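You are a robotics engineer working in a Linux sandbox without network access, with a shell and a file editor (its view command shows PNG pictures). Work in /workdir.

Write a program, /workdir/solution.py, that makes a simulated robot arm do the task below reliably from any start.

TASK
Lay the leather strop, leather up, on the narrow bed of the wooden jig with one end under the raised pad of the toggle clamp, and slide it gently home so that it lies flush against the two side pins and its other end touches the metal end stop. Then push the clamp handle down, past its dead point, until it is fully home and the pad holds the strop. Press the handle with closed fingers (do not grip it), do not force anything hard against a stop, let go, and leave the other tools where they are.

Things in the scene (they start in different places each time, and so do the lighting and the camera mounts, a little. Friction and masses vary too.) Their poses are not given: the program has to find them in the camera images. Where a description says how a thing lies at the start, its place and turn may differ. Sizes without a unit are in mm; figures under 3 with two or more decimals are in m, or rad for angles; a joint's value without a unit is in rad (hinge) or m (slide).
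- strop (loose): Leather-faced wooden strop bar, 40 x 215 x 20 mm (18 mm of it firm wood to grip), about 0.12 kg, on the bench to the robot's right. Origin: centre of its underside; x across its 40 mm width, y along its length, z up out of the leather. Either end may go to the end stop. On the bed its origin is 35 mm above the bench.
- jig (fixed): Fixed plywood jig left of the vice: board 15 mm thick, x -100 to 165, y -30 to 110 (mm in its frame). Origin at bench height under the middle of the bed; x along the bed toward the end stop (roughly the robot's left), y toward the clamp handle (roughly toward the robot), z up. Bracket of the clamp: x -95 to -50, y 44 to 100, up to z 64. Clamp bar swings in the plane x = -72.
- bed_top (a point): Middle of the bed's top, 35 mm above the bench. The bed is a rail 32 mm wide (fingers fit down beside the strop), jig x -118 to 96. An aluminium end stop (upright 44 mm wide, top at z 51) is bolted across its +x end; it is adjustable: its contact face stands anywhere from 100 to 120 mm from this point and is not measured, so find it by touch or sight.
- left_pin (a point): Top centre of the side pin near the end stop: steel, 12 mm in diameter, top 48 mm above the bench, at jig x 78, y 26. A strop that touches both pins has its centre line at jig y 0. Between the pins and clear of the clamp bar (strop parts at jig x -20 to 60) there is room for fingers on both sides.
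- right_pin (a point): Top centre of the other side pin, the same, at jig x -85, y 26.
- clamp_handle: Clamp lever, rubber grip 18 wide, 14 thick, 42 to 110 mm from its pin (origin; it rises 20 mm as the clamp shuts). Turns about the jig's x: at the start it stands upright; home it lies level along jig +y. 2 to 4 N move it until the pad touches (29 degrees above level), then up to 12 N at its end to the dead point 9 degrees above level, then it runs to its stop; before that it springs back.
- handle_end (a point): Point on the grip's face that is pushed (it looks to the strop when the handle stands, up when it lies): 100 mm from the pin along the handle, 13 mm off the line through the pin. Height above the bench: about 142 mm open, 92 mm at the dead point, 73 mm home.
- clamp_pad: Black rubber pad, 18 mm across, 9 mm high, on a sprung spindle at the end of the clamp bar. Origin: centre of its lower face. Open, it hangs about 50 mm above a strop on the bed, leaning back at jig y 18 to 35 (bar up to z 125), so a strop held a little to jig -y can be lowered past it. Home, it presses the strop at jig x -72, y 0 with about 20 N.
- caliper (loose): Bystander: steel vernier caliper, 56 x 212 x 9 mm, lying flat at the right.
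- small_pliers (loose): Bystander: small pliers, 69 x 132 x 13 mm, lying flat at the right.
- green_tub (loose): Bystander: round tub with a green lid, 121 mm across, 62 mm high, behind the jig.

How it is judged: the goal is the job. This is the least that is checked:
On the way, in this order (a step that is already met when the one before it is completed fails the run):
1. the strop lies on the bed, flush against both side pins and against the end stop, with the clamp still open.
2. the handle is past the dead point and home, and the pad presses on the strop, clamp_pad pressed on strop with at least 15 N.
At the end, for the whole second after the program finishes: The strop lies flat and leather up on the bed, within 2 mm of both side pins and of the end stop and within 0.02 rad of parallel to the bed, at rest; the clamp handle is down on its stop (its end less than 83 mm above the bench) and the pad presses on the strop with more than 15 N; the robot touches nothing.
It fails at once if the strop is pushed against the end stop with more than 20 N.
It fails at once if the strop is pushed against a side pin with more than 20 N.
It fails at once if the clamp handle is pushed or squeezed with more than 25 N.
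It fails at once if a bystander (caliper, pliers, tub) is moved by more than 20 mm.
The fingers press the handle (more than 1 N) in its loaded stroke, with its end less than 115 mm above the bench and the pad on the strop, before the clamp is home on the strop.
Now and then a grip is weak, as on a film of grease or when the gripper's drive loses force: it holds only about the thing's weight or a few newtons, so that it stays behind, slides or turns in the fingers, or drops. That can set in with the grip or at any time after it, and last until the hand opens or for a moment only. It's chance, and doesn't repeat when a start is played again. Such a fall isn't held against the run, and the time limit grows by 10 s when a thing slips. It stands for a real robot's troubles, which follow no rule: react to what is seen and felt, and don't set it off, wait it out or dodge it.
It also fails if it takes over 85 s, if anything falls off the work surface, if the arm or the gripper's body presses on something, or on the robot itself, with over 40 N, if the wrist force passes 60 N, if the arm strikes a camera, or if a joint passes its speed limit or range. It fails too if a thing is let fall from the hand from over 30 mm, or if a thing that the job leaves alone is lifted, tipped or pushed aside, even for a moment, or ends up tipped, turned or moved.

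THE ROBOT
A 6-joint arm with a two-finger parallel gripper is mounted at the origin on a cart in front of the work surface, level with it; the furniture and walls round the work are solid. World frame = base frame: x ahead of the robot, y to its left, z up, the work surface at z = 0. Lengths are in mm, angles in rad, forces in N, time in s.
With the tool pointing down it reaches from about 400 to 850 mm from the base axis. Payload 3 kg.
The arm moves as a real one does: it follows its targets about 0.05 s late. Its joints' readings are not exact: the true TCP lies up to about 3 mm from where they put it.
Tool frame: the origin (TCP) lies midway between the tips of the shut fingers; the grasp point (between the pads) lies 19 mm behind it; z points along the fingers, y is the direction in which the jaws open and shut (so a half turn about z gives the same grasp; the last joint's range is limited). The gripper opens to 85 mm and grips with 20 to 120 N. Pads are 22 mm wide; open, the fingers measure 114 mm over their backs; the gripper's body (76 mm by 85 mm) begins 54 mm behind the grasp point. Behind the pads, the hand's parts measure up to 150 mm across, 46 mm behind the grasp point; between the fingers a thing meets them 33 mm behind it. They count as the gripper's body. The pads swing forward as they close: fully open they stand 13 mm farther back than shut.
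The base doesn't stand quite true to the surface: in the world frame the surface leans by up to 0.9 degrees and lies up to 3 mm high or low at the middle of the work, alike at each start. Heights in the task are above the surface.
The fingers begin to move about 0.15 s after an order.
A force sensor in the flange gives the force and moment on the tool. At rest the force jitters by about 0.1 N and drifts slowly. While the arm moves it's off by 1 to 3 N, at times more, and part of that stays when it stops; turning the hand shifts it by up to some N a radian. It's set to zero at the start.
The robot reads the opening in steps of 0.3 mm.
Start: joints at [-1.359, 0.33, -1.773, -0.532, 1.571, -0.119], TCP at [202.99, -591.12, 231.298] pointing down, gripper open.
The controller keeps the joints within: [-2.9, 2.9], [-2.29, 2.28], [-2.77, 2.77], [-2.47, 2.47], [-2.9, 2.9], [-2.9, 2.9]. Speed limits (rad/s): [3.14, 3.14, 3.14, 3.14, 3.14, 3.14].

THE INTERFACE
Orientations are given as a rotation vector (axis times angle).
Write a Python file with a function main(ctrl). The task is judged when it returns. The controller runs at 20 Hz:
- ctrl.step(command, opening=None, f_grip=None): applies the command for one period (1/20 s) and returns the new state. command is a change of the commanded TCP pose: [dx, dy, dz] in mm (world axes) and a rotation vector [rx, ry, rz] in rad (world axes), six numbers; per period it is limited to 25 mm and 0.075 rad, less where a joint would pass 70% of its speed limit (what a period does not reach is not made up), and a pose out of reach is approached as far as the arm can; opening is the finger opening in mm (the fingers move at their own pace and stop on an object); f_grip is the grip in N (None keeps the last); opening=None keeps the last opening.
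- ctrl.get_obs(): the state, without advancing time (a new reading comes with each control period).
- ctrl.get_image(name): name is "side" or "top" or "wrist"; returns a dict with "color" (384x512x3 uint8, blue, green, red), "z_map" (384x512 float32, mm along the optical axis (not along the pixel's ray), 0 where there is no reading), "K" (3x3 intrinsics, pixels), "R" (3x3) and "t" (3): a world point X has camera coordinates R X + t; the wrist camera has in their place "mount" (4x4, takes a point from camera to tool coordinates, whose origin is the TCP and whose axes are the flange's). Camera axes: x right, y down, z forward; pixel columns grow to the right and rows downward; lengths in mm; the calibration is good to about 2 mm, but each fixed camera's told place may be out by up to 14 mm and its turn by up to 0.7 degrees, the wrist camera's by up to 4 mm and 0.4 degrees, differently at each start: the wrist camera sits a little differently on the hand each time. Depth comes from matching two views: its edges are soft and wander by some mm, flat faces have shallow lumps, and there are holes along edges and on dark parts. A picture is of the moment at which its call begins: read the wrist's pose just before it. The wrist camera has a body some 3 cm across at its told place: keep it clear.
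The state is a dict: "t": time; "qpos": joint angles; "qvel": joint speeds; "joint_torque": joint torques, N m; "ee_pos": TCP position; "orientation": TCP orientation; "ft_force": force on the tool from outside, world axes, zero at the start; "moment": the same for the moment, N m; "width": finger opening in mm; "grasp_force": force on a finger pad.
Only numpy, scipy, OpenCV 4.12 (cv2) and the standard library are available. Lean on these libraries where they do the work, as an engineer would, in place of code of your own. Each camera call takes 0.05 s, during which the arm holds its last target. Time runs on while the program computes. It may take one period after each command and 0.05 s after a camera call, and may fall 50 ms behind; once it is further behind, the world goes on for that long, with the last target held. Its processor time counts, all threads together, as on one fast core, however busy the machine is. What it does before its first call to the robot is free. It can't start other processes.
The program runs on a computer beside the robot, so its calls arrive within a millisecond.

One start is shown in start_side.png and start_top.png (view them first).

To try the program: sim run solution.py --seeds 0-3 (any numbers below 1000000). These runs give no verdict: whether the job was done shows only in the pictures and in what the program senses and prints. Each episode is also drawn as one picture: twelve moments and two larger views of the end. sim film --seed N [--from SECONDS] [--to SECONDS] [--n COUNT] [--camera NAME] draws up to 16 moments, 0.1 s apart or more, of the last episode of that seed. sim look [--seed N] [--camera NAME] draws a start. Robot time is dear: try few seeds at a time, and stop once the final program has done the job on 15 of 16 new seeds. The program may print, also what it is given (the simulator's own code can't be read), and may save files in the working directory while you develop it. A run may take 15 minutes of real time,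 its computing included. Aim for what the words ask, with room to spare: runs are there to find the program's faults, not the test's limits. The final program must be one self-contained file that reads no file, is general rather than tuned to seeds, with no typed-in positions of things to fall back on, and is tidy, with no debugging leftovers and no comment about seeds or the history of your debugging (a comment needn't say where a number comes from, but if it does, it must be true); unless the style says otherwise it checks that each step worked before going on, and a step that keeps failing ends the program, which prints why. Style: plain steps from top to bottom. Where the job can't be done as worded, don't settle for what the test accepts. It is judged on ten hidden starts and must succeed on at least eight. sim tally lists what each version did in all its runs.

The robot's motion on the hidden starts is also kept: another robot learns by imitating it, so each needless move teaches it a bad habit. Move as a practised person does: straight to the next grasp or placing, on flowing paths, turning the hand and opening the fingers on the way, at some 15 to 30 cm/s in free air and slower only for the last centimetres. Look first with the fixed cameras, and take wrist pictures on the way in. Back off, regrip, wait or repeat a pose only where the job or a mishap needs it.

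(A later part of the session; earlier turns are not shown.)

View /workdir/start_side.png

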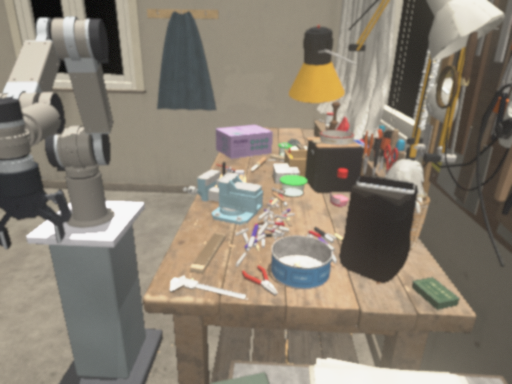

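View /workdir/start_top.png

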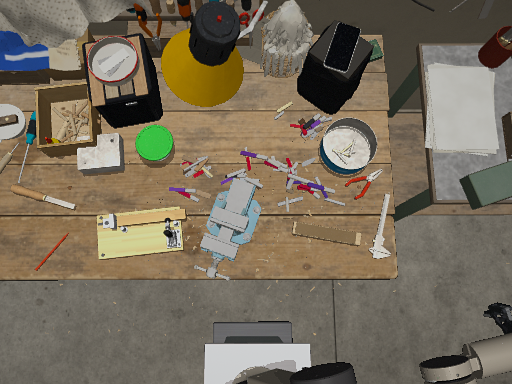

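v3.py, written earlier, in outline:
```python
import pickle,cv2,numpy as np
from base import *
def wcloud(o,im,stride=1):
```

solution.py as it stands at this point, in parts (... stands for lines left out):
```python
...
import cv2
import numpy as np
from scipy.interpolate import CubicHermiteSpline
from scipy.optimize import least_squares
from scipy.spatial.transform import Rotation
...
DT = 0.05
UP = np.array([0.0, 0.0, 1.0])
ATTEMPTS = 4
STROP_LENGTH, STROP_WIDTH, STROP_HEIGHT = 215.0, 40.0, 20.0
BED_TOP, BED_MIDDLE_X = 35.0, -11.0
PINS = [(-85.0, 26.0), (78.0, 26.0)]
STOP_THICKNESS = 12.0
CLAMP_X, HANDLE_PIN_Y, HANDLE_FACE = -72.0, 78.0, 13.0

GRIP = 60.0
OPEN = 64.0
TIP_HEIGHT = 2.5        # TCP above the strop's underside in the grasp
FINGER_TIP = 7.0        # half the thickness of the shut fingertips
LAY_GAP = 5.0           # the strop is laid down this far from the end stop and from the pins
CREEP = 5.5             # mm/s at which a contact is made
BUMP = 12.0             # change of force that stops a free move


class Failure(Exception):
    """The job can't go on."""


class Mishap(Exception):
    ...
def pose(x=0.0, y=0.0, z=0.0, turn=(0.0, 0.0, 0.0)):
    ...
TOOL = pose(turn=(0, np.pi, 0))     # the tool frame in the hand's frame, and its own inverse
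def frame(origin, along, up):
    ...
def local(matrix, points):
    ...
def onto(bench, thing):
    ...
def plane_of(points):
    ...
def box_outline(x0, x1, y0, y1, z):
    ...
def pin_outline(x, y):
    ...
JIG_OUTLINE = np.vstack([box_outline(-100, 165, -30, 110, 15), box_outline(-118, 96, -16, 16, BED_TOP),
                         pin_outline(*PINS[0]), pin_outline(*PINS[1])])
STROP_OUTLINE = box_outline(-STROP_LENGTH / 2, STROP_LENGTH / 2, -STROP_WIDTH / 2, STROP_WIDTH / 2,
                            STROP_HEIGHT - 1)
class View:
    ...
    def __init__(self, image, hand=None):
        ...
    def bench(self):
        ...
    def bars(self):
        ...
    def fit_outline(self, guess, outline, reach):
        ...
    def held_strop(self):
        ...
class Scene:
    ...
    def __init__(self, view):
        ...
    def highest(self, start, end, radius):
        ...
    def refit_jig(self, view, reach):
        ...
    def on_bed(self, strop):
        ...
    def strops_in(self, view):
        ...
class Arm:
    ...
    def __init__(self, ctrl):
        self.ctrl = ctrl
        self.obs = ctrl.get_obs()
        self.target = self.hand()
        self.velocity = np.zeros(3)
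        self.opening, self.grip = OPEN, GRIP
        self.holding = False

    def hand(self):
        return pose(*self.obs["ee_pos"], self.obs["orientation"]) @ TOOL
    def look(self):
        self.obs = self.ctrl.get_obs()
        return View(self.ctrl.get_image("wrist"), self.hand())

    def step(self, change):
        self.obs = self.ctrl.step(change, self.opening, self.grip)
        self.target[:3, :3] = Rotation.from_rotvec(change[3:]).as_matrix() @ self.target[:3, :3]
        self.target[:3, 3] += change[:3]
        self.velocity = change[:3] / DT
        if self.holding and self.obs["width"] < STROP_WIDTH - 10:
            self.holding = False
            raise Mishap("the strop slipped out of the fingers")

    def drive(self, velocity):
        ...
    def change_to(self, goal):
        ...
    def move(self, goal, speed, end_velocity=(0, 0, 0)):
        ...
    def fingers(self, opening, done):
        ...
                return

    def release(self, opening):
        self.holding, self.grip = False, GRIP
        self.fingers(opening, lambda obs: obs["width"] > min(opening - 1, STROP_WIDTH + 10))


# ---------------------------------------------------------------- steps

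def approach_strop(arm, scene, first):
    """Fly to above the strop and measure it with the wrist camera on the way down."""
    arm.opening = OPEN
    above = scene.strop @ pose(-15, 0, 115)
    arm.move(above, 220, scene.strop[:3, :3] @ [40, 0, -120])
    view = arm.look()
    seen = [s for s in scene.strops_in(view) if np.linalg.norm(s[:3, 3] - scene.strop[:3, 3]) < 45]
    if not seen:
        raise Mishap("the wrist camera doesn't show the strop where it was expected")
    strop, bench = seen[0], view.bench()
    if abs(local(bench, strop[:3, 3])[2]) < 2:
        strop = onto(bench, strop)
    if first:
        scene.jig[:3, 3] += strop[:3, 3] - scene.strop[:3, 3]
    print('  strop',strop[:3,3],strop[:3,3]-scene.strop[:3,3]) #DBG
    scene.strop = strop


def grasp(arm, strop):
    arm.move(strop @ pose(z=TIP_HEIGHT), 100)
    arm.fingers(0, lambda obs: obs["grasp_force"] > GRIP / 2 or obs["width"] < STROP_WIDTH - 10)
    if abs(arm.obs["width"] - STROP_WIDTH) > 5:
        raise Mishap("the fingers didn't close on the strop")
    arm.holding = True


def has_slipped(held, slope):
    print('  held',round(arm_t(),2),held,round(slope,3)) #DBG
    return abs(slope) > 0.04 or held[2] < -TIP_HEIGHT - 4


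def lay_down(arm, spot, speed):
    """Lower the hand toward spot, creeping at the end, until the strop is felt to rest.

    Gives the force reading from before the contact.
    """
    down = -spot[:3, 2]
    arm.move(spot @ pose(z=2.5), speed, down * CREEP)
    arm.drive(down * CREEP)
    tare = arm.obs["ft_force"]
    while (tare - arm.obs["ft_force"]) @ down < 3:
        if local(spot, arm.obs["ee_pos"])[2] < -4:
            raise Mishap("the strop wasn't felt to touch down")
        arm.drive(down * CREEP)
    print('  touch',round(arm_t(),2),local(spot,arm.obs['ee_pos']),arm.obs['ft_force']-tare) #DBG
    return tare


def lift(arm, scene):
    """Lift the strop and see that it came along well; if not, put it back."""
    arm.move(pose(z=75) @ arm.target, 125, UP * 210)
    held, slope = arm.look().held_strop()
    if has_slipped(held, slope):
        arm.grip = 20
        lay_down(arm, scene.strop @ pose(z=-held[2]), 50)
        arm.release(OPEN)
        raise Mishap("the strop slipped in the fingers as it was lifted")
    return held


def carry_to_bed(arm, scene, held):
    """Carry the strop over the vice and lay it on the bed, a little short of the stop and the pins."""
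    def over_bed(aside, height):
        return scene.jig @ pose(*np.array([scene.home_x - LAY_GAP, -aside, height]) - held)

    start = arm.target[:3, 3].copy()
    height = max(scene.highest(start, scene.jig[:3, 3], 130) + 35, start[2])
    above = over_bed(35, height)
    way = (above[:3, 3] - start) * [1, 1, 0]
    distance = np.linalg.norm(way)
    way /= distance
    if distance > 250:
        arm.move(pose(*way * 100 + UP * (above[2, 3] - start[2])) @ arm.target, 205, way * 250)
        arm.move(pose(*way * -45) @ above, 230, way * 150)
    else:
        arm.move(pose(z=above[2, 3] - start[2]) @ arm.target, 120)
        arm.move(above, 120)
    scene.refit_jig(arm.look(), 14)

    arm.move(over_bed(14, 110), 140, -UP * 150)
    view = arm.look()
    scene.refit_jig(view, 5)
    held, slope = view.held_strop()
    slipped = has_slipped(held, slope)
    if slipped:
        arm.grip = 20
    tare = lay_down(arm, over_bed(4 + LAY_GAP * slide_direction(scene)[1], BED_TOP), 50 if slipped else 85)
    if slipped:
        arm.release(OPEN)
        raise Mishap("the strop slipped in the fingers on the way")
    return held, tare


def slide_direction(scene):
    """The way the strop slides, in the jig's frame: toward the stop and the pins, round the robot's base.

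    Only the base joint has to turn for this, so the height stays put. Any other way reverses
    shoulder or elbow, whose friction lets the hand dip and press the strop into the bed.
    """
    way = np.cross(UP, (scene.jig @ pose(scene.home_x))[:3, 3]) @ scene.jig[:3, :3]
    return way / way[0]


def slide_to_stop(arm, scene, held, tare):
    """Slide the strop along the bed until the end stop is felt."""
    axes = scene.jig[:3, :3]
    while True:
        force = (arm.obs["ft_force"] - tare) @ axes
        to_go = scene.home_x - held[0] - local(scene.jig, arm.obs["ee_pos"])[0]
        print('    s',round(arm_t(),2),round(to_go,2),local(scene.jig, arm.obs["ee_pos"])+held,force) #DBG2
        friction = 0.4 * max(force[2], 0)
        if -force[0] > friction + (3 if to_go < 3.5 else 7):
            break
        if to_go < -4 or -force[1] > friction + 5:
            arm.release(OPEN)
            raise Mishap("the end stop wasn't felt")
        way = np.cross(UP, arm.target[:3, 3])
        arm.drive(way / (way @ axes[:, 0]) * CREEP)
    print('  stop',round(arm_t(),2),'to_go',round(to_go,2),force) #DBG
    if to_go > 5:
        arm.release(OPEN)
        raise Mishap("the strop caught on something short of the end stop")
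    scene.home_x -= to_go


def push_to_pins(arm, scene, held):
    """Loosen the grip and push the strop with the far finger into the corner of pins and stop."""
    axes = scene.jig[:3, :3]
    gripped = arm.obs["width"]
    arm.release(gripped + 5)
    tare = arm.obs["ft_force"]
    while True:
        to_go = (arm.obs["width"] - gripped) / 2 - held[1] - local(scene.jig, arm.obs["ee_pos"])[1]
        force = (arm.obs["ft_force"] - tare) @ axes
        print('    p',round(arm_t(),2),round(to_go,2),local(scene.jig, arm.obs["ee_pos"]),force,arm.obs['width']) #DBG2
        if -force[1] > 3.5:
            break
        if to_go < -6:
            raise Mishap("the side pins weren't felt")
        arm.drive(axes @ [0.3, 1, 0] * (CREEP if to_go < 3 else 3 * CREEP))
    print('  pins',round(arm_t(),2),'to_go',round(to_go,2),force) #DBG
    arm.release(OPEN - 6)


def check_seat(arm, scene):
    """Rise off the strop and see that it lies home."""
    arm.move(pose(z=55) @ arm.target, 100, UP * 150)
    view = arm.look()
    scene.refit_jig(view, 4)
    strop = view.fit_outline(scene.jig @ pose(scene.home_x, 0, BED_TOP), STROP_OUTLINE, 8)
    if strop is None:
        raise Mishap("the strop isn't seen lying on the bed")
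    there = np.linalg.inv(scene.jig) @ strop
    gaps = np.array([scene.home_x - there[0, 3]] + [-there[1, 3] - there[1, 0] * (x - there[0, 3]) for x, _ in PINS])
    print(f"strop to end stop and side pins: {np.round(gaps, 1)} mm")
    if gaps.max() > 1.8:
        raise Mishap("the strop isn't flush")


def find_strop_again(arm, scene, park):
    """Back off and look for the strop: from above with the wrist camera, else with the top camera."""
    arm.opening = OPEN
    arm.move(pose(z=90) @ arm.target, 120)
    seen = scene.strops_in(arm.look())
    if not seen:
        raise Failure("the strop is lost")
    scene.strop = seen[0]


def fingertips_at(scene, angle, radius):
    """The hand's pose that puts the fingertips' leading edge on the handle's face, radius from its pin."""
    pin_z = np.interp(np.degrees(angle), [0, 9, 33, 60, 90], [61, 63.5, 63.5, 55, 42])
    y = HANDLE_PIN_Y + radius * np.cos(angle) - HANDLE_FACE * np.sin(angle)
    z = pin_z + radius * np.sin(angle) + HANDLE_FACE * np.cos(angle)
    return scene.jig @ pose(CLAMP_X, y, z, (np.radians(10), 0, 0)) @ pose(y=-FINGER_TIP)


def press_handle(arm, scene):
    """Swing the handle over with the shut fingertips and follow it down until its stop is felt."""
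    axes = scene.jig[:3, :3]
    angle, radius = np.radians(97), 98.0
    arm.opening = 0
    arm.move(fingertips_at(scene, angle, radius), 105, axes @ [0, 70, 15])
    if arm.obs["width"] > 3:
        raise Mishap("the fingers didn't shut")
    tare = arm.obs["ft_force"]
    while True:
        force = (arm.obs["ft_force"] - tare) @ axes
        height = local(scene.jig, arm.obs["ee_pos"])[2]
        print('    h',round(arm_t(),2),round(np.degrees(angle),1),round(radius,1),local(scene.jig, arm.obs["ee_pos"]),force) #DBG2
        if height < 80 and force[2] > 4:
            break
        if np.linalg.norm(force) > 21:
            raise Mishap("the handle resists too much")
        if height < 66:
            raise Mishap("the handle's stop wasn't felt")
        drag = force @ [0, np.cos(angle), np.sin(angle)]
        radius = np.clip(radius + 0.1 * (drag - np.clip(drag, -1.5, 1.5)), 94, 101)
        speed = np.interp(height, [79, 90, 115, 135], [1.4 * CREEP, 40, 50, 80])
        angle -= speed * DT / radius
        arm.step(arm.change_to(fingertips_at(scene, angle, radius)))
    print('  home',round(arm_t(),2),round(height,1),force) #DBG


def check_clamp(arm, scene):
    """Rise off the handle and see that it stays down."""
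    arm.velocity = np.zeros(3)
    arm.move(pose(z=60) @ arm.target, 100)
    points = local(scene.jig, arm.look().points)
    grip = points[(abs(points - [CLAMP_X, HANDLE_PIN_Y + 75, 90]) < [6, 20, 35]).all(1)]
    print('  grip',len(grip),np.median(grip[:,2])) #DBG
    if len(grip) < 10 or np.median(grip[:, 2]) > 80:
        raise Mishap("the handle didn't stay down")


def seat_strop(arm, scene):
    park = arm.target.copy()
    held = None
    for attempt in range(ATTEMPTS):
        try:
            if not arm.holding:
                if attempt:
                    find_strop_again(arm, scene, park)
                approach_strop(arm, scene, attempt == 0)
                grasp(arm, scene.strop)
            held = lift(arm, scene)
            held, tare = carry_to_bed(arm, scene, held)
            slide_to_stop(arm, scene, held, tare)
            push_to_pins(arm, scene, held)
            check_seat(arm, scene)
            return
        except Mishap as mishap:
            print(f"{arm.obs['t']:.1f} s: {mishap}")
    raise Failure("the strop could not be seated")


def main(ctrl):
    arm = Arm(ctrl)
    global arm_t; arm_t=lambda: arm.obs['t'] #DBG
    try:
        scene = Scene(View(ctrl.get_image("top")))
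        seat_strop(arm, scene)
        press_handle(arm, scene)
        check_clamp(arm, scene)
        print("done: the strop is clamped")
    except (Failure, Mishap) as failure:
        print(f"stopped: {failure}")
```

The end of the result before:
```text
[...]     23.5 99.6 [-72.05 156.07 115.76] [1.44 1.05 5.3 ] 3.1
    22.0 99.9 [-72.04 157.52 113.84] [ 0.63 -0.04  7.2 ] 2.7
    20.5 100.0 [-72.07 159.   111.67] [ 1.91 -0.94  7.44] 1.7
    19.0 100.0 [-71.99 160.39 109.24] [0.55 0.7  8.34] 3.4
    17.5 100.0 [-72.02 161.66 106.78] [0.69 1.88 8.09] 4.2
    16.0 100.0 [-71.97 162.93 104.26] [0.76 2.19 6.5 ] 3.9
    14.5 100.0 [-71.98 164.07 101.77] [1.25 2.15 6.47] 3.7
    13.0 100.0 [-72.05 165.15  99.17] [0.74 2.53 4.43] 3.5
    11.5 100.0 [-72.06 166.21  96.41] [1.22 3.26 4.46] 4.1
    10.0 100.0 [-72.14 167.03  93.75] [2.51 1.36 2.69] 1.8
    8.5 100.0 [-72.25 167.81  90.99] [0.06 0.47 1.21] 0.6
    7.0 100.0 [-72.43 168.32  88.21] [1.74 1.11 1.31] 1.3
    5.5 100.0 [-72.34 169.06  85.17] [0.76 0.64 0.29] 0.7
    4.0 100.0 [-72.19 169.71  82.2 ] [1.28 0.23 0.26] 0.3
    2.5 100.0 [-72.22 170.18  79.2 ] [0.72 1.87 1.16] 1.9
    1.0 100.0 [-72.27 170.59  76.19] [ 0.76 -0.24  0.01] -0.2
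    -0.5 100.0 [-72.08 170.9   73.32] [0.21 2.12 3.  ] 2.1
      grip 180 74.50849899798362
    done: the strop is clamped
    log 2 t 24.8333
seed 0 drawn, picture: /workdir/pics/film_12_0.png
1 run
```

```bash
cd /workdir; cat > t4.py <<'E'
from solution import *
import pickle,sys
from v3 import scat
np.set_printoptions(precision=2,suppress=True,linewidth=170)
D=pickle.load(open('data/r2.pkl','rb'));J=pickle.load(open('data/jig.pkl','rb'));out=[]
for n,o,im in D['shots'][6:]:
    v=View(im,pose(*o['ee_pos'],o['orientation'])@TOOL);Q=local(J,v.points);Q=Q[(Q[:,0]>-84)&(Q[:,0]<-62)]
    im=scat(Q[:,1],Q[:,2],Q[:,0],(0,200),(30,170),(-90,-55),2.5);t=local(J,o['ee_pos'])
    cv2.circle(im,(int(t[1]*2.5),int((170-t[2])*2.5)),3,(255,255,255),-1);out.append(im)
out+=[out[0]*0]*(-len(out)%4)
cv2.imwrite('b.png',np.vstack([np.hstack(out[i:i+4]) for i in range(0,len(out),4)]))
E
python3 t4.py
```

View /workdir/b.png

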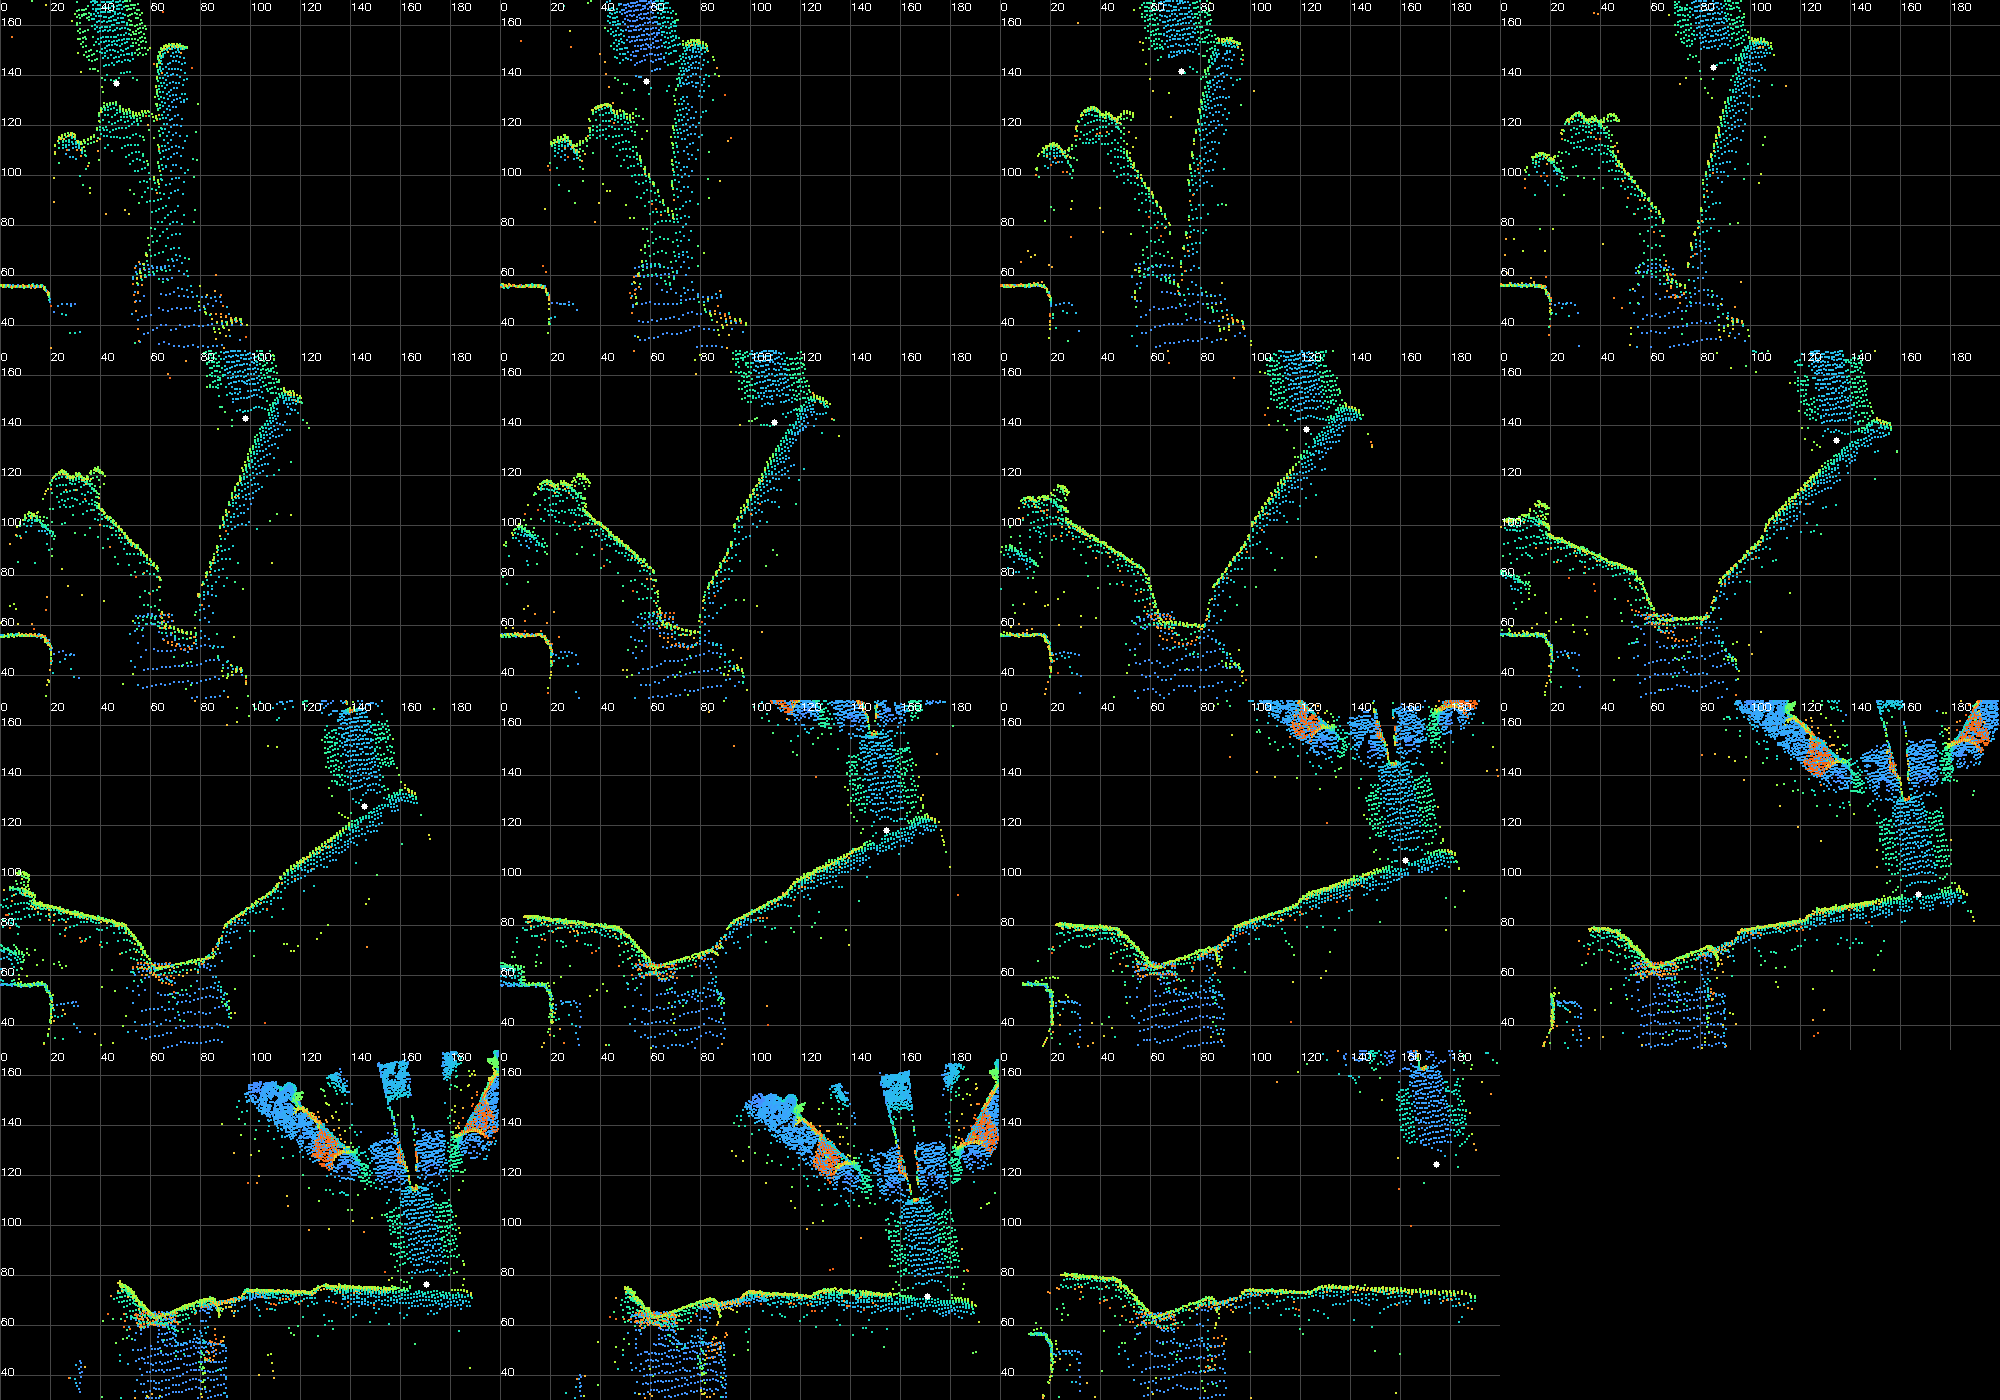

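```bash
cd /workdir; python3 - <<'E'
s=open('solution.py').read()
s=s.replace('''        self.holding = False

    def hand''','''        self.holding = False
        self.camera_shift = 0.0     # how far the wrist camera's told place is out along the jaws

    def hand''').replace('''        return View(self.ctrl.get_image("wrist"), self.hand())''','''        image = self.ctrl.get_image("wrist")
        image["mount"] = pose(y=-self.camera_shift) @ image["mount"]
        return View(image, self.hand())''')
s=s[:s.index('# ---------------------------------------------------------------- steps')]+'''# ---------------------------------------------------------------- steps

def fly(arm, scene, goal, end_velocity=(0, 0, 0)):
    """Move the empty hand to goal: directly if the way is clear, else over what stands in it."""
    start = arm.target[:3, 3]
    clear = scene.highest(start, goal[:3, 3], 60) + 30
    if min(start[2], goal[2, 3]) < clear and np.linalg.norm(start[:2] - goal[:2, 3]) > 40:
        if start[2] < clear:
            arm.move(pose(z=clear - start[2]) @ arm.target, 150)
        if goal[2, 3] < clear:
            arm.move(pose(z=clear - goal[2, 3]) @ goal, 200)
    arm.move(goal, min(220, 80 + np.linalg.norm(arm.change_to(goal)[:3]) / 2), end_velocity)


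def approach_strop(arm, scene, first):
    """Fly to above the strop and measure it with the wrist camera on the way down."""
    axes = scene.strop[:3, :3]
    if first:
        fly(arm, scene, scene.strop @ pose(-15, 0, 115), axes @ [40, 0, -120])
    else:
        fly(arm, scene, scene.strop @ pose(0, 0, 105))
    view = arm.look()
    seen = [s for s in scene.strops_in(view) if np.linalg.norm(s[:3, 3] - scene.strop[:3, 3]) < 45]
    if not seen:
        raise Mishap("the wrist camera doesn't show the strop where it was expected")
    strop, bench = seen[0], view.bench()
    if abs(local(bench, strop[:3, 3])[2]) < 2:
        strop = onto(bench, strop)
    if first:
        scene.jig[:3, 3] += strop[:3, 3] - scene.strop[:3, 3]   # the top camera's error is much the same there
    print('  strop',strop[:3,3],strop[:3,3]-scene.strop[:3,3]) #DBG
    scene.strop = strop


def grasp(arm, strop):
    arm.move(strop @ pose(z=TIP_HEIGHT), 100)
    arm.fingers(0, lambda obs: obs["grasp_force"] > GRIP / 2 or obs["width"] < STROP_WIDTH - 10)
    if abs(arm.obs["width"] - STROP_WIDTH) > 5:
        raise Mishap("the fingers didn't close on the strop")
    arm.holding = True


def has_slipped(held, slope):
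    print('  held',round(arm_t(),2),held,round(slope,3)) #DBG
    return abs(slope) > 0.04 or held[2] < -TIP_HEIGHT - 4


def lay_down(arm, spot, slipped):
    """Lower the hand toward spot, creeping at the end, until the strop is felt to rest.

    A strop that has slipped is lowered in a light grip, so that it can turn level, and let go.
    Gives the force reading from before the contact.
    """
    down = -spot[:3, 2]
    if slipped:
        arm.grip = 20
    arm.move(spot @ pose(z=2), 45 if slipped else 85, down * CREEP)
    arm.drive(down * CREEP)
    tare = arm.obs["ft_force"]
    while (tare - arm.obs["ft_force"]) @ down < 3 and local(spot, arm.obs["ee_pos"])[2] > -3:
        arm.drive(down * CREEP)
    print('  touch',round(arm_t(),2),local(spot,arm.obs['ee_pos']),arm.obs['ft_force']-tare) #DBG
    if slipped or (tare - arm.obs["ft_force"]) @ down < 3:
        arm.release(OPEN)
        raise Mishap("the strop slipped in the fingers and was put down")
    return tare


def lift(arm, scene):
    """Lift the strop and see that it came along well; if not, put it back."""
    arm.move(pose(z=75) @ arm.target, 125, UP * 210)
    held, slope = arm.look().held_strop()
    if has_slipped(held, slope):
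        lay_down(arm, scene.strop @ pose(z=-held[2]), True)
    arm.camera_shift += held[1]     # the jaws centre the strop


def carry_to_jig(arm, scene):
    """Carry the strop over the vice and start down beside the clamp, measuring the jig on the way."""
    def beside_clamp(aside, height):
        return scene.jig @ pose(scene.home_x - LAY_GAP, -aside, height + TIP_HEIGHT)

    start = arm.target[:3, 3].copy()
    above = beside_clamp(35, max(scene.highest(start, scene.jig[:3, 3], 130) + 35, start[2]))
    rise = UP * (above[2, 3] - start[2])
    way = above[:3, 3] - start - rise
    if np.linalg.norm(way) > 250:
        way /= np.linalg.norm(way)
        arm.move(pose(*way * 100 + rise) @ arm.target, 205, way * 250)
        arm.move(pose(*way * -45) @ above, 230, way * 150)
    else:
        arm.move(pose(*rise) @ arm.target, 120)
        arm.move(above, 120)
    scene.refit_jig(arm.look(), 14)
    arm.move(beside_clamp(14, 110), 140, -UP * 150)


def slide_direction(scene):
    """The way the strop slides, in the jig's frame: round the robot's base, toward the stop and the pins.

    The shoulder and the elbow stand still for this, so the height stays put. When they
    reverse, their friction lets the hand dip and press the strop into the bed.
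    """
    way = np.cross(UP, (scene.jig @ pose(scene.home_x))[:3, 3]) @ scene.jig[:3, :3]
    return way / way[0]


def lay_on_bed(arm, scene):
    """Lay the strop on the bed, a little short of the stop and the pins."""
    view = arm.look()
    scene.refit_jig(view, 5)
    held, slope = view.held_strop()
    spot = np.array([scene.home_x, -PIN_GAP, BED_TOP]) - LAY_GAP * slide_direction(scene) * [1, 1, 0]
    return held, lay_down(arm, scene.jig @ pose(*spot - held), has_slipped(held, slope))


def slide_to_stop(arm, scene, held, tare):
    """Slide the strop along the bed until the end stop is felt."""
    axes = scene.jig[:3, :3]
    while True:
        force = (arm.obs["ft_force"] - tare) @ axes
        to_go = scene.home_x - held[0] - local(scene.jig, arm.obs["ee_pos"])[0]
        print('    s',round(arm_t(),2),round(to_go,2),local(scene.jig, arm.obs["ee_pos"])+held,force) #DBG2
        friction = 0.3 * max(force[2], 0)
        if -force[0] > friction + (3 if to_go < 3.5 else 7):
            break
        if to_go < -4 or -force[1] > friction + 5:
            arm.release(OPEN)
            raise Mishap("the end stop wasn't felt")
        way = np.cross(UP, arm.target[:3, 3])
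        arm.drive(way / (way @ axes[:, 0]) * CREEP)
    print('  stop',round(arm_t(),2),'to_go',round(to_go,2),force) #DBG
    scene.home_x -= to_go


def push_to_pins(arm, scene):
    """Loosen the grip and push the strop with the far finger into the corner of pins and stop.

    Lying loose, it turns by itself until it touches both pins.
    """
    axes = scene.jig[:3, :3]
    gripped = arm.obs["width"]
    arm.release(gripped + 5)
    tare = arm.obs["ft_force"]
    while True:
        to_go = (arm.obs["width"] - gripped) / 2 - local(scene.jig, arm.obs["ee_pos"])[1]
        force = (arm.obs["ft_force"] - tare) @ axes
        print('    p',round(arm_t(),2),round(to_go,2),local(scene.jig, arm.obs["ee_pos"]),force,arm.obs['width']) #DBG2
        if -force[1] > 3.5:
            break
        if to_go < -6:
            raise Mishap("the side pins weren't felt")
        arm.drive(axes @ [0.3, 1, 0] * (CREEP if to_go < 3.5 else 2.5 * CREEP))
    print('  pins',round(arm_t(),2),'to_go',round(to_go,2),force) #DBG
    arm.release(OPEN - 6)


def check_seat(arm, scene):
    """Rise off the strop and see that it lies home."""
    arm.move(pose(z=55) @ arm.target, 100, UP * 150)
    view = arm.look()
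    scene.refit_jig(view, 4)
    strop = view.fit_outline(scene.jig @ pose(scene.home_x, 0, BED_TOP), STROP_OUTLINE, 8)
    if strop is None:
        raise Mishap("the strop isn't seen lying on the bed")
    there = np.linalg.inv(scene.jig) @ strop
    gaps = np.array([scene.home_x - there[0, 3]] + [-there[1, 3] - there[1, 0] * (x - there[0, 3]) for x, _ in PINS])
    print(f"gaps seen to the end stop and the side pins: {np.round(gaps, 1)} mm")
    if gaps.max() > 1.5:
        raise Mishap("the strop isn't flush")


def find_strop_again(arm, scene, park):
    """Back off and look for the strop: with the wrist camera, else from the top with the arm parked."""
    arm.opening = OPEN
    arm.move(pose(z=90) @ arm.target, 120)
    seen = scene.strops_in(arm.look())
    if not seen:
        fly(arm, scene, park)
        seen = scene.strops_in(View(arm.ctrl.get_image("top")))
    if not seen:
        raise Failure("the strop can't be found")
    scene.strop = seen[0]


def seat_strop(arm, scene):
    """Fetch the strop and bring it home on the bed, picking it up again after a mishap."""
    park = arm.target.copy()
    for attempt in range(ATTEMPTS):
        try:
            if arm.holding:
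                arm.move(pose(z=40) @ arm.target, 80)
                carry_to_jig(arm, scene)
            else:
                if attempt:
                    find_strop_again(arm, scene, park)
                approach_strop(arm, scene, attempt == 0)
                if scene.on_bed(scene.strop):
                    x, y, _ = local(scene.jig, scene.strop[:3, 3])
                    grasp(arm, scene.jig @ pose(x, min(y, -PIN_GAP), BED_TOP))
                    arm.move(pose(z=8) @ arm.target, 30)
                else:
                    grasp(arm, scene.strop)
                    lift(arm, scene)
                    carry_to_jig(arm, scene)
            held, tare = lay_on_bed(arm, scene)
            slide_to_stop(arm, scene, held, tare)
            push_to_pins(arm, scene)
            check_seat(arm, scene)
            return
        except Mishap as mishap:
            print(f"{arm.obs['t']:.1f} s: {mishap}")
    raise Failure("the strop could not be seated")


def handle_pin_height(angle):
    return np.interp(np.degrees(angle), [15, 25, 43, 66, 90], [63.5, 62.5, 57.5, 48, 42])


def fingertips_at(scene, angle):
    """The hand's pose that puts the fingertips' leading edge on the handle when that is angle above level.

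    The edge creeps outward along the handle, so that friction helps the push. The hand leans
    a little, which keeps the arm from folding up at the end of the stroke.
    """
    radius = np.interp(np.degrees(angle), [5, 65, 90], [100, 94, 98])
    y = HANDLE_PIN_Y + radius * np.cos(angle) - HANDLE_FACE * np.sin(angle)
    z = handle_pin_height(angle) + radius * np.sin(angle) + HANDLE_FACE * np.cos(angle)
    return scene.jig @ pose(CLAMP_X, y, z, (np.radians(10), 0, 0)) @ pose(y=-FINGER_TIP)


def press_handle(arm, scene, angle):
    """Swing the handle over from angle with the shut fingertips and follow it until its stop is felt."""
    axes = scene.jig[:3, :3]
    angle += np.radians(8)
    arm.opening = 0
    arm.move(fingertips_at(scene, angle), 105, axes @ [0, np.sin(angle), -np.cos(angle)] * 70)
    if arm.obs["width"] > 3:
        raise Mishap("the fingers didn't shut")
    tare = arm.obs["ft_force"]
    while True:
        force = (arm.obs["ft_force"] - tare) @ axes
        height = local(scene.jig, arm.obs["ee_pos"])[2]
        print('    h',round(arm_t(),2),round(np.degrees(angle),1),local(scene.jig, arm.obs["ee_pos"]),force) #DBG2
        if height < 80 and force[2] > 4:
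            return
        if np.linalg.norm(force) > 21:
            raise Mishap("the handle resists too much")
        if height < 64:
            raise Mishap("the handle's stop wasn't felt")
        speed = np.interp(np.degrees(angle), [1, 5, 13, 18, 33, 50], [10, 40, 40, 27, 27, 75])
        speed *= np.interp(np.linalg.norm(force), [11, 18], [1, 0.2])
        angle -= speed * DT / 100
        arm.step(arm.change_to(fingertips_at(scene, angle)))


def rise_and_see_handle(arm, scene):
    """Lift the fingers off the handle and measure its angle above level."""
    arm.velocity = np.zeros(3)
    arm.move(pose(z=55) @ arm.target, 100)
    x, y, z = local(scene.jig, arm.look().points).T
    y, z = y - HANDLE_PIN_Y, z - handle_pin_height(0)
    grip = (abs(x - CLAMP_X) < 5) & (y > -18) & (z > 0) & (abs(np.hypot(y, z) - 75) < 15)
    if grip.sum() < 10:
        raise Failure("the handle isn't seen")
    return np.median(np.arctan2(z[grip], y[grip]) - np.arcsin(HANDLE_FACE / np.hypot(y[grip], z[grip])))


def shut_clamp(arm, scene):
    angle = np.pi / 2
    for _ in range(ATTEMPTS):
        try:
            press_handle(arm, scene, angle)
        except Mishap as mishap:
            print(f"{arm.obs['t']:.1f} s: {mishap}")
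        angle = rise_and_see_handle(arm, scene)
        print(f"handle seen at {np.degrees(angle):.1f} degrees above level")
        if angle < np.radians(4):
            return
        arm.move(pose(z=30) @ fingertips_at(scene, angle + np.radians(8)), 100)
    raise Failure("the handle doesn't stay down")


def main(ctrl):
    arm = Arm(ctrl)
    global arm_t; arm_t=lambda: arm.obs['t'] #DBG
    try:
        scene = Scene(View(ctrl.get_image("top")))
        seat_strop(arm, scene)
        shut_clamp(arm, scene)
        print("done: the strop is clamped")
    except (Failure, Mishap) as failure:
        print(f"stopped: {failure}")
'''
s=s.replace('''LAY_GAP = 5.0           # the strop is laid down this far from the end stop and from the pins
''','''LAY_GAP = 5.0           # the strop is laid down this far from the end stop
PIN_GAP = 4.0           # and reaches the stop this far from the side pins
''')
open('work.py','w').write(s)
E
cat work.py dev.py > d.py; sim run d.py --seeds 1-4 > out.txt; grep -v '^        [psh]' out.txt; grep '^        h' out.txt | head -75
```

```text
seed 1: ran (26.45 s)
  peaks (forces smoothed over 0.04 s; joint_speed as a share of its limit): {'wrist_N': 15.24, 'joint_speed': 0.32}
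  printed:
      strop [ 421.54 -207.22    4.09] [ 11.73 -20.14   7.86]
      held 4.15 [ 0.99 -2.11 -3.89] -0.0
      jig [ 2.74 -3.21 -4.17] -0.27
      jig [ 0.76  0.06 -0.28] -0.05
      held 7.45 [ 0.97  0.03 -6.86] 0.006
      touch 9.65 [-0.12 -0.31 -0.25] [-1.03 -0.33  7.22]
    9.9 s: the strop slipped in the fingers and was put down
      strop [499.4  341.2   33.72] [-0.12  0.47  0.04]
      held 12.9 [-9.22  4.6  -3.73] 0.004
      jig [ 0.34 -4.67  0.17] 0.11
      jig [-0.24 -0.06 -0.14] -0.2
      held 14.35 [-9.28 -4.24 -3.68] 0.005
      touch 15.8 [-0.17 -0.23 -0.13] [-0.99 -0.91  4.92]
      stop 16.9 to_go -0.42 [-6.97 -2.88  7.86]
      pins 18.45 to_go -5.33 [-2.25 -3.87 -0.12]
      jig [-0.77  0.02 -0.19] 0.01
    gaps seen to the end stop and the side pins: [-0.8 -1.  -1.9] mm
    handle seen at -2.6 degrees above level
    done: the strop is clamped
    log 5 t 25.15
seed 2: ran (19.4 s)
  peaks (forces smoothed over 0.04 s; joint_speed as a share of its limit): {'wrist_N': 9.54, 'joint_speed': 0.25}
  printed:
      strop [ 504.33 -171.67    2.25] [-11.82  -3.91  -4.76]
      held 4.65 [ 1.07  1.43 -4.01] 0.003
      jig [ 1.02 -3.8  -2.04] -0.88
      jig [ 1.11 -0.06 -0.23] -0.18
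      held 7.95 [ 0.36 -0.14 -4.18] 0.002
      touch 9.45 [-0.04 -0.22 -0.39] [-2.34 -1.23  4.87]
      stop 10.3 to_go 0.71 [-5.9  -0.94  2.93]
      pins 11.55 to_go -0.59 [-1.35 -4.   -0.02]
      jig [-0.31  0.22 -0.19] 0.15
    gaps seen to the end stop and the side pins: [-0.5 -0.9 -1.5] mm
    handle seen at -2.8 degrees above level
    done: the strop is clamped
    log 4 t 18.1
seed 3: ran (19.22 s, 0.07 s of it while the program computed)
  peaks (forces smoothed over 0.04 s; joint_speed as a share of its limit): {'wrist_N': 16.93, 'joint_speed': 0.25}
  printed:
      strop [ 492.3  -232.39    4.04] [  0.63   6.52 -10.  ]
      held 4.4 [ 0.54  0.88 -2.62] -0.0
      jig [ 4.29 -4.92  4.93] -0.47
      jig [ 0.61 -0.12 -0.11] -0.27
      held 7.65 [ 0.55 -0.03 -2.68] -0.001
      touch 9.05 [ 0.   -0.19  0.18] [-1.38 -0.3   4.95]
      stop 10.25 to_go -1.33 [-5.32 -1.34  5.45]
      pins 11.4 to_go -0.73 [-1.72 -4.37 -1.8 ]
      jig [0.28 0.28 0.12] 0.51
    gaps seen to the end stop and the side pins: [ 0.1 -1.4 -0.6] mm
    handle seen at -1.8 degrees above level
    done: the strop is clamped
    log 3 t 17.85
seed 4: ran (29.45 s)
  peaks (forces smoothed over 0.04 s; joint_speed as a share of its limit): {'wrist_N': 19.07, 'joint_speed': 0.26}
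  printed:
      strop [ 456.43 -242.42    0.34] [ 13.33 -10.15  10.18]
      held 4.1 [ 2.51  0.57 -3.89] -0.001
      jig [4.08 2.56 0.05] 0.19
      jig [ 0.92  0.16 -0.21] 0.13
      held 7.4 [ 3.58 -0.29 -6.81] -0.007
    8.9 s: the hand bumped into something
      jig [-0.26 -0.15  0.08] -0.06
      jig [ 0.14  0.05 -0.13] 0.03
      held 11.05 [  3.56  -0.25 -12.03] -0.025
      touch 13.05 [-0.01 -0.23 -0.08] [-1.46 -0.95  3.21]
    13.3 s: the strop slipped in the fingers and was put down
      strop [562.48 327.04  29.51] [-0.79  4.01 -0.1 ]
      held 16.35 [-8.44  4.68 -3.32] 0.004
      jig [ 0.17 -4.8   0.18] 0.12
      jig [-0.46 -0.05 -0.14] -0.21
      held 17.85 [-8.34 -4.3  -3.27] 0.005
      touch 19.35 [-0.08 -0.35 -0.23] [-0.73 -0.55  5.06]
      stop 20.65 to_go -1.31 [-7.36 -3.37  8.17]
      pins 22.0 to_go -5.52 [-0.17 -3.73 -1.61]
      jig [ 0.67  0.2  -0.11] 0.36
    gaps seen to the end stop and the side pins: [ 0.7 -1.5 -1. ] mm
    handle seen at -2.6 degrees above level
    done: the strop is clamped
    log 6 t 28.15
seed 1 drawn, picture: /workdir/pics/film_16_1.png
seed 2 drawn, picture: /workdir/pics/film_16_2.png
seed 3 drawn, picture: /workdir/pics/film_16_3.png
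seed 4 drawn, picture: /workdir/pics/film_16_4.png
4 run
        h 20.35 98.0 [-70.21  41.76 136.81] [0. 0. 0.]
        h 20.4 95.9 [-71.3   45.08 137.15] [ 0.28  0.59 -0.35]
        h 20.45 93.7 [-72.24  48.37 137.85] [-0.11 -0.8  -0.52]
        h 20.5 91.6 [-73.21  51.72 138.49] [ 0.25 -0.06  0.41]
        h 20.55 89.4 [-74.23  55.18 138.93] [-0.31 -0.23  0.64]
        h 20.6 87.3 [-75.01  58.72 139.32] [ 0.81 -2.63  1.13]
        h 20.65 85.1 [-75.05  62.42 139.89] [ 1.49 -5.76  1.94]
        h 20.7 83.0 [-74.95  66.46 140.16] [ 1.37 -3.53  6.13]
        h 20.75 80.8 [-74.86  70.72 140.02] [-0.57  0.06  0.69]
        h 20.8 78.7 [-74.55  74.39 140.14] [-1.58 -1.69  2.  ]
        h 20.85 76.5 [-74.19  77.69 140.47] [-2.1  -1.77  1.56]
        h 20.9 74.4 [-73.87  81.25 140.44] [-2.46 -0.82  0.67]
        h 20.95 72.2 [-73.31  85.01 140.17] [-1.27 -1.12  1.25]
        h 21.0 70.1 [-73.08  88.24 140.05] [-1.76 -3.39  3.97]
        h 21.05 67.9 [-72.91  91.17 140.03] [-4.04 -4.26  7.5 ]
        h 21.1 65.8 [-72.79  94.32 139.67] [-1.63 -3.62  6.03]
        h 21.15 63.6 [-72.53  97.99 138.93] [-0.83 -2.68  3.37]
        h 21.2 61.5 [-72.45 101.68 138.47] [ 0.01 -1.97  3.63]
        h 21.25 59.3 [-72.41 105.16 138.3 ] [-0.8  -1.27  3.42]
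        h 21.3 57.2 [-72.41 108.61 138.  ] [-0.44 -2.28  4.01]
        h 21.35 55.0 [-72.4  112.06 137.54] [-1.22 -1.52  2.72]
        h 21.4 52.9 [-72.39 115.37 137.02] [-1.47 -2.72  3.01]
        h 21.45 50.7 [-72.38 118.52 136.45] [-0.79 -3.9   3.42]
        h 21.5 48.6 [-72.34 121.63 135.78] [-0.81 -3.37  4.41]
        h 21.55 46.5 [-72.28 124.71 134.96] [-0.94 -3.09  7.09]
        h 21.6 44.7 [-72.2  127.6  134.09] [-2.73 -0.84  9.35]
        h 21.65 43.0 [-72.13 130.25 133.16] [-1.19 -1.2   9.08]
        h 21.7 41.4 [-72.04 132.71 132.12] [-1.35 -0.51  8.46]
        h 21.75 39.9 [-71.97 134.97 130.91] [-1.09 -0.5   8.59]
        h 21.8 38.6 [-71.92 137.01 129.7 ] [-0.16 -0.77  7.83]
        h 21.85 37.4 [-71.9  138.86 128.53] [-0.3   0.37  7.67]
        h 21.9 36.2 [-71.89 140.56 127.39] [-0.77  1.74  6.83]
        h 21.95 35.2 [-71.91 142.09 126.31] [-0.53  0.78  4.23]
        h 22.0 34.3 [-71.95 143.43 125.36] [-0.08  0.54  3.26]
        h 22.05 33.4 [-71.99 144.57 124.55] [-0.1  -0.02  2.42]
        h 22.1 32.6 [-72.03 145.55 123.86] [0.75 0.12 1.86]
        h 22.15 31.8 [-72.05 146.4  123.27] [0.4  0.15 1.05]
        h 22.2 31.0 [-72.05 147.15 122.76] [-0.37  0.14  0.87]
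        h 22.25 30.3 [-72.03 147.84 122.29] [-0.09 -1.06  1.19]
        h 22.3 29.5 [-72.   148.46 121.88] [-0.01 -1.8   1.46]
        h 22.35 28.7 [-71.96 149.04 121.52] [-0.19 -2.46  1.93]
        h 22.4 27.9 [-71.93 149.61 121.15] [ 0.16 -3.12  1.81]
        h 22.45 27.2 [-71.9  150.24 120.56] [-0.57 -3.96  2.52]
        h 22.5 26.4 [-71.92 151.05 119.54] [-0.41 -2.97  6.02]
        h 22.55 25.6 [-71.94 151.93 118.42] [-0.16 -2.11  7.54]
        h 22.6 24.8 [-71.97 152.87 117.3 ] [ 1.   -0.61  8.13]
        h 22.65 24.1 [-72.02 153.84 116.17] [0.07 0.34 6.89]
        h 22.7 23.3 [-72.09 154.86 114.94] [0.01 0.33 4.05]
        h 22.75 22.5 [-72.04 156.   113.56] [-0.05 -0.38  1.24]
        h 22.8 21.7 [-72.08 156.87 112.26] [0.71 0.81 4.28]
        h 22.85 21.0 [-71.91 157.34 111.36] [-0.77  2.51 11.93]
        h 22.9 20.3 [-71.76 157.76 110.55] [-1.48  4.45 17.06]
        h 22.95 20.1 [-71.76 158.28 109.76] [-0.89  4.73 15.48]
        h 23.0 19.8 [-71.86 158.76 109.14] [-0.64  4.08  9.61]
        h 23.05 19.0 [-71.94 159.27 108.41] [0.6  3.11 7.68]
        h 23.1 18.3 [-71.94 159.85 107.43] [0.12 3.8  9.35]
        h 23.15 17.5 [-71.94 160.48 106.35] [-0.63  4.08  9.83]
        h 23.2 16.7 [-71.95 161.15 105.21] [ 0.08  3.26 10.66]
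        h 23.25 15.8 [-71.94 161.79 104.06] [-1.16  4.57 12.03]
        h 23.3 15.1 [-71.94 162.44 102.86] [-0.49  4.27 11.45]
        h 23.35 14.2 [-72.   163.1  101.61] [-0.52  3.3   7.69]
        h 23.4 13.2 [-72.06 163.82 100.14] [-0.24  2.    5.41]
        h 23.45 12.1 [-72.09 164.58  98.45] [1.21 2.29 6.3 ]
        h 23.5 10.9 [-71.99 165.41  96.61] [-0.19  2.09  5.38]
        h 23.55 9.8 [-72.04 166.18  94.68] [0.2  1.6  4.83]
        h 23.6 8.6 [-72.09 166.92  92.68] [0.16 0.9  3.81]
        h 23.65 7.5 [-72.12 167.54  90.7 ] [0.58 0.11 2.64]
        h 23.7 6.3 [-72.17 168.21  88.66] [ 0.9  -0.99  1.2 ]
        h 23.75 5.2 [-72.28 168.97  86.52] [-0.16  0.56  0.61]
        h 23.8 4.0 [-72.34 169.6   84.44] [-0.62  0.08  0.59]
        h 23.85 3.1 [-72.35 170.    82.53] [-0.77 -0.16  1.01]
        h 23.9 2.4 [-72.36 170.28  80.92] [0.07 0.41 0.4 ]
        h 23.95 1.8 [-72.36 170.48  79.65] [1.   0.07 0.35]
        h 24.0 1.3 [-72.35 170.61  78.68] [1.08 0.27 0.61]
        h 24.05 1.0 [-72.34 170.7   77.94] [-0.15  0.96  0.07]
```

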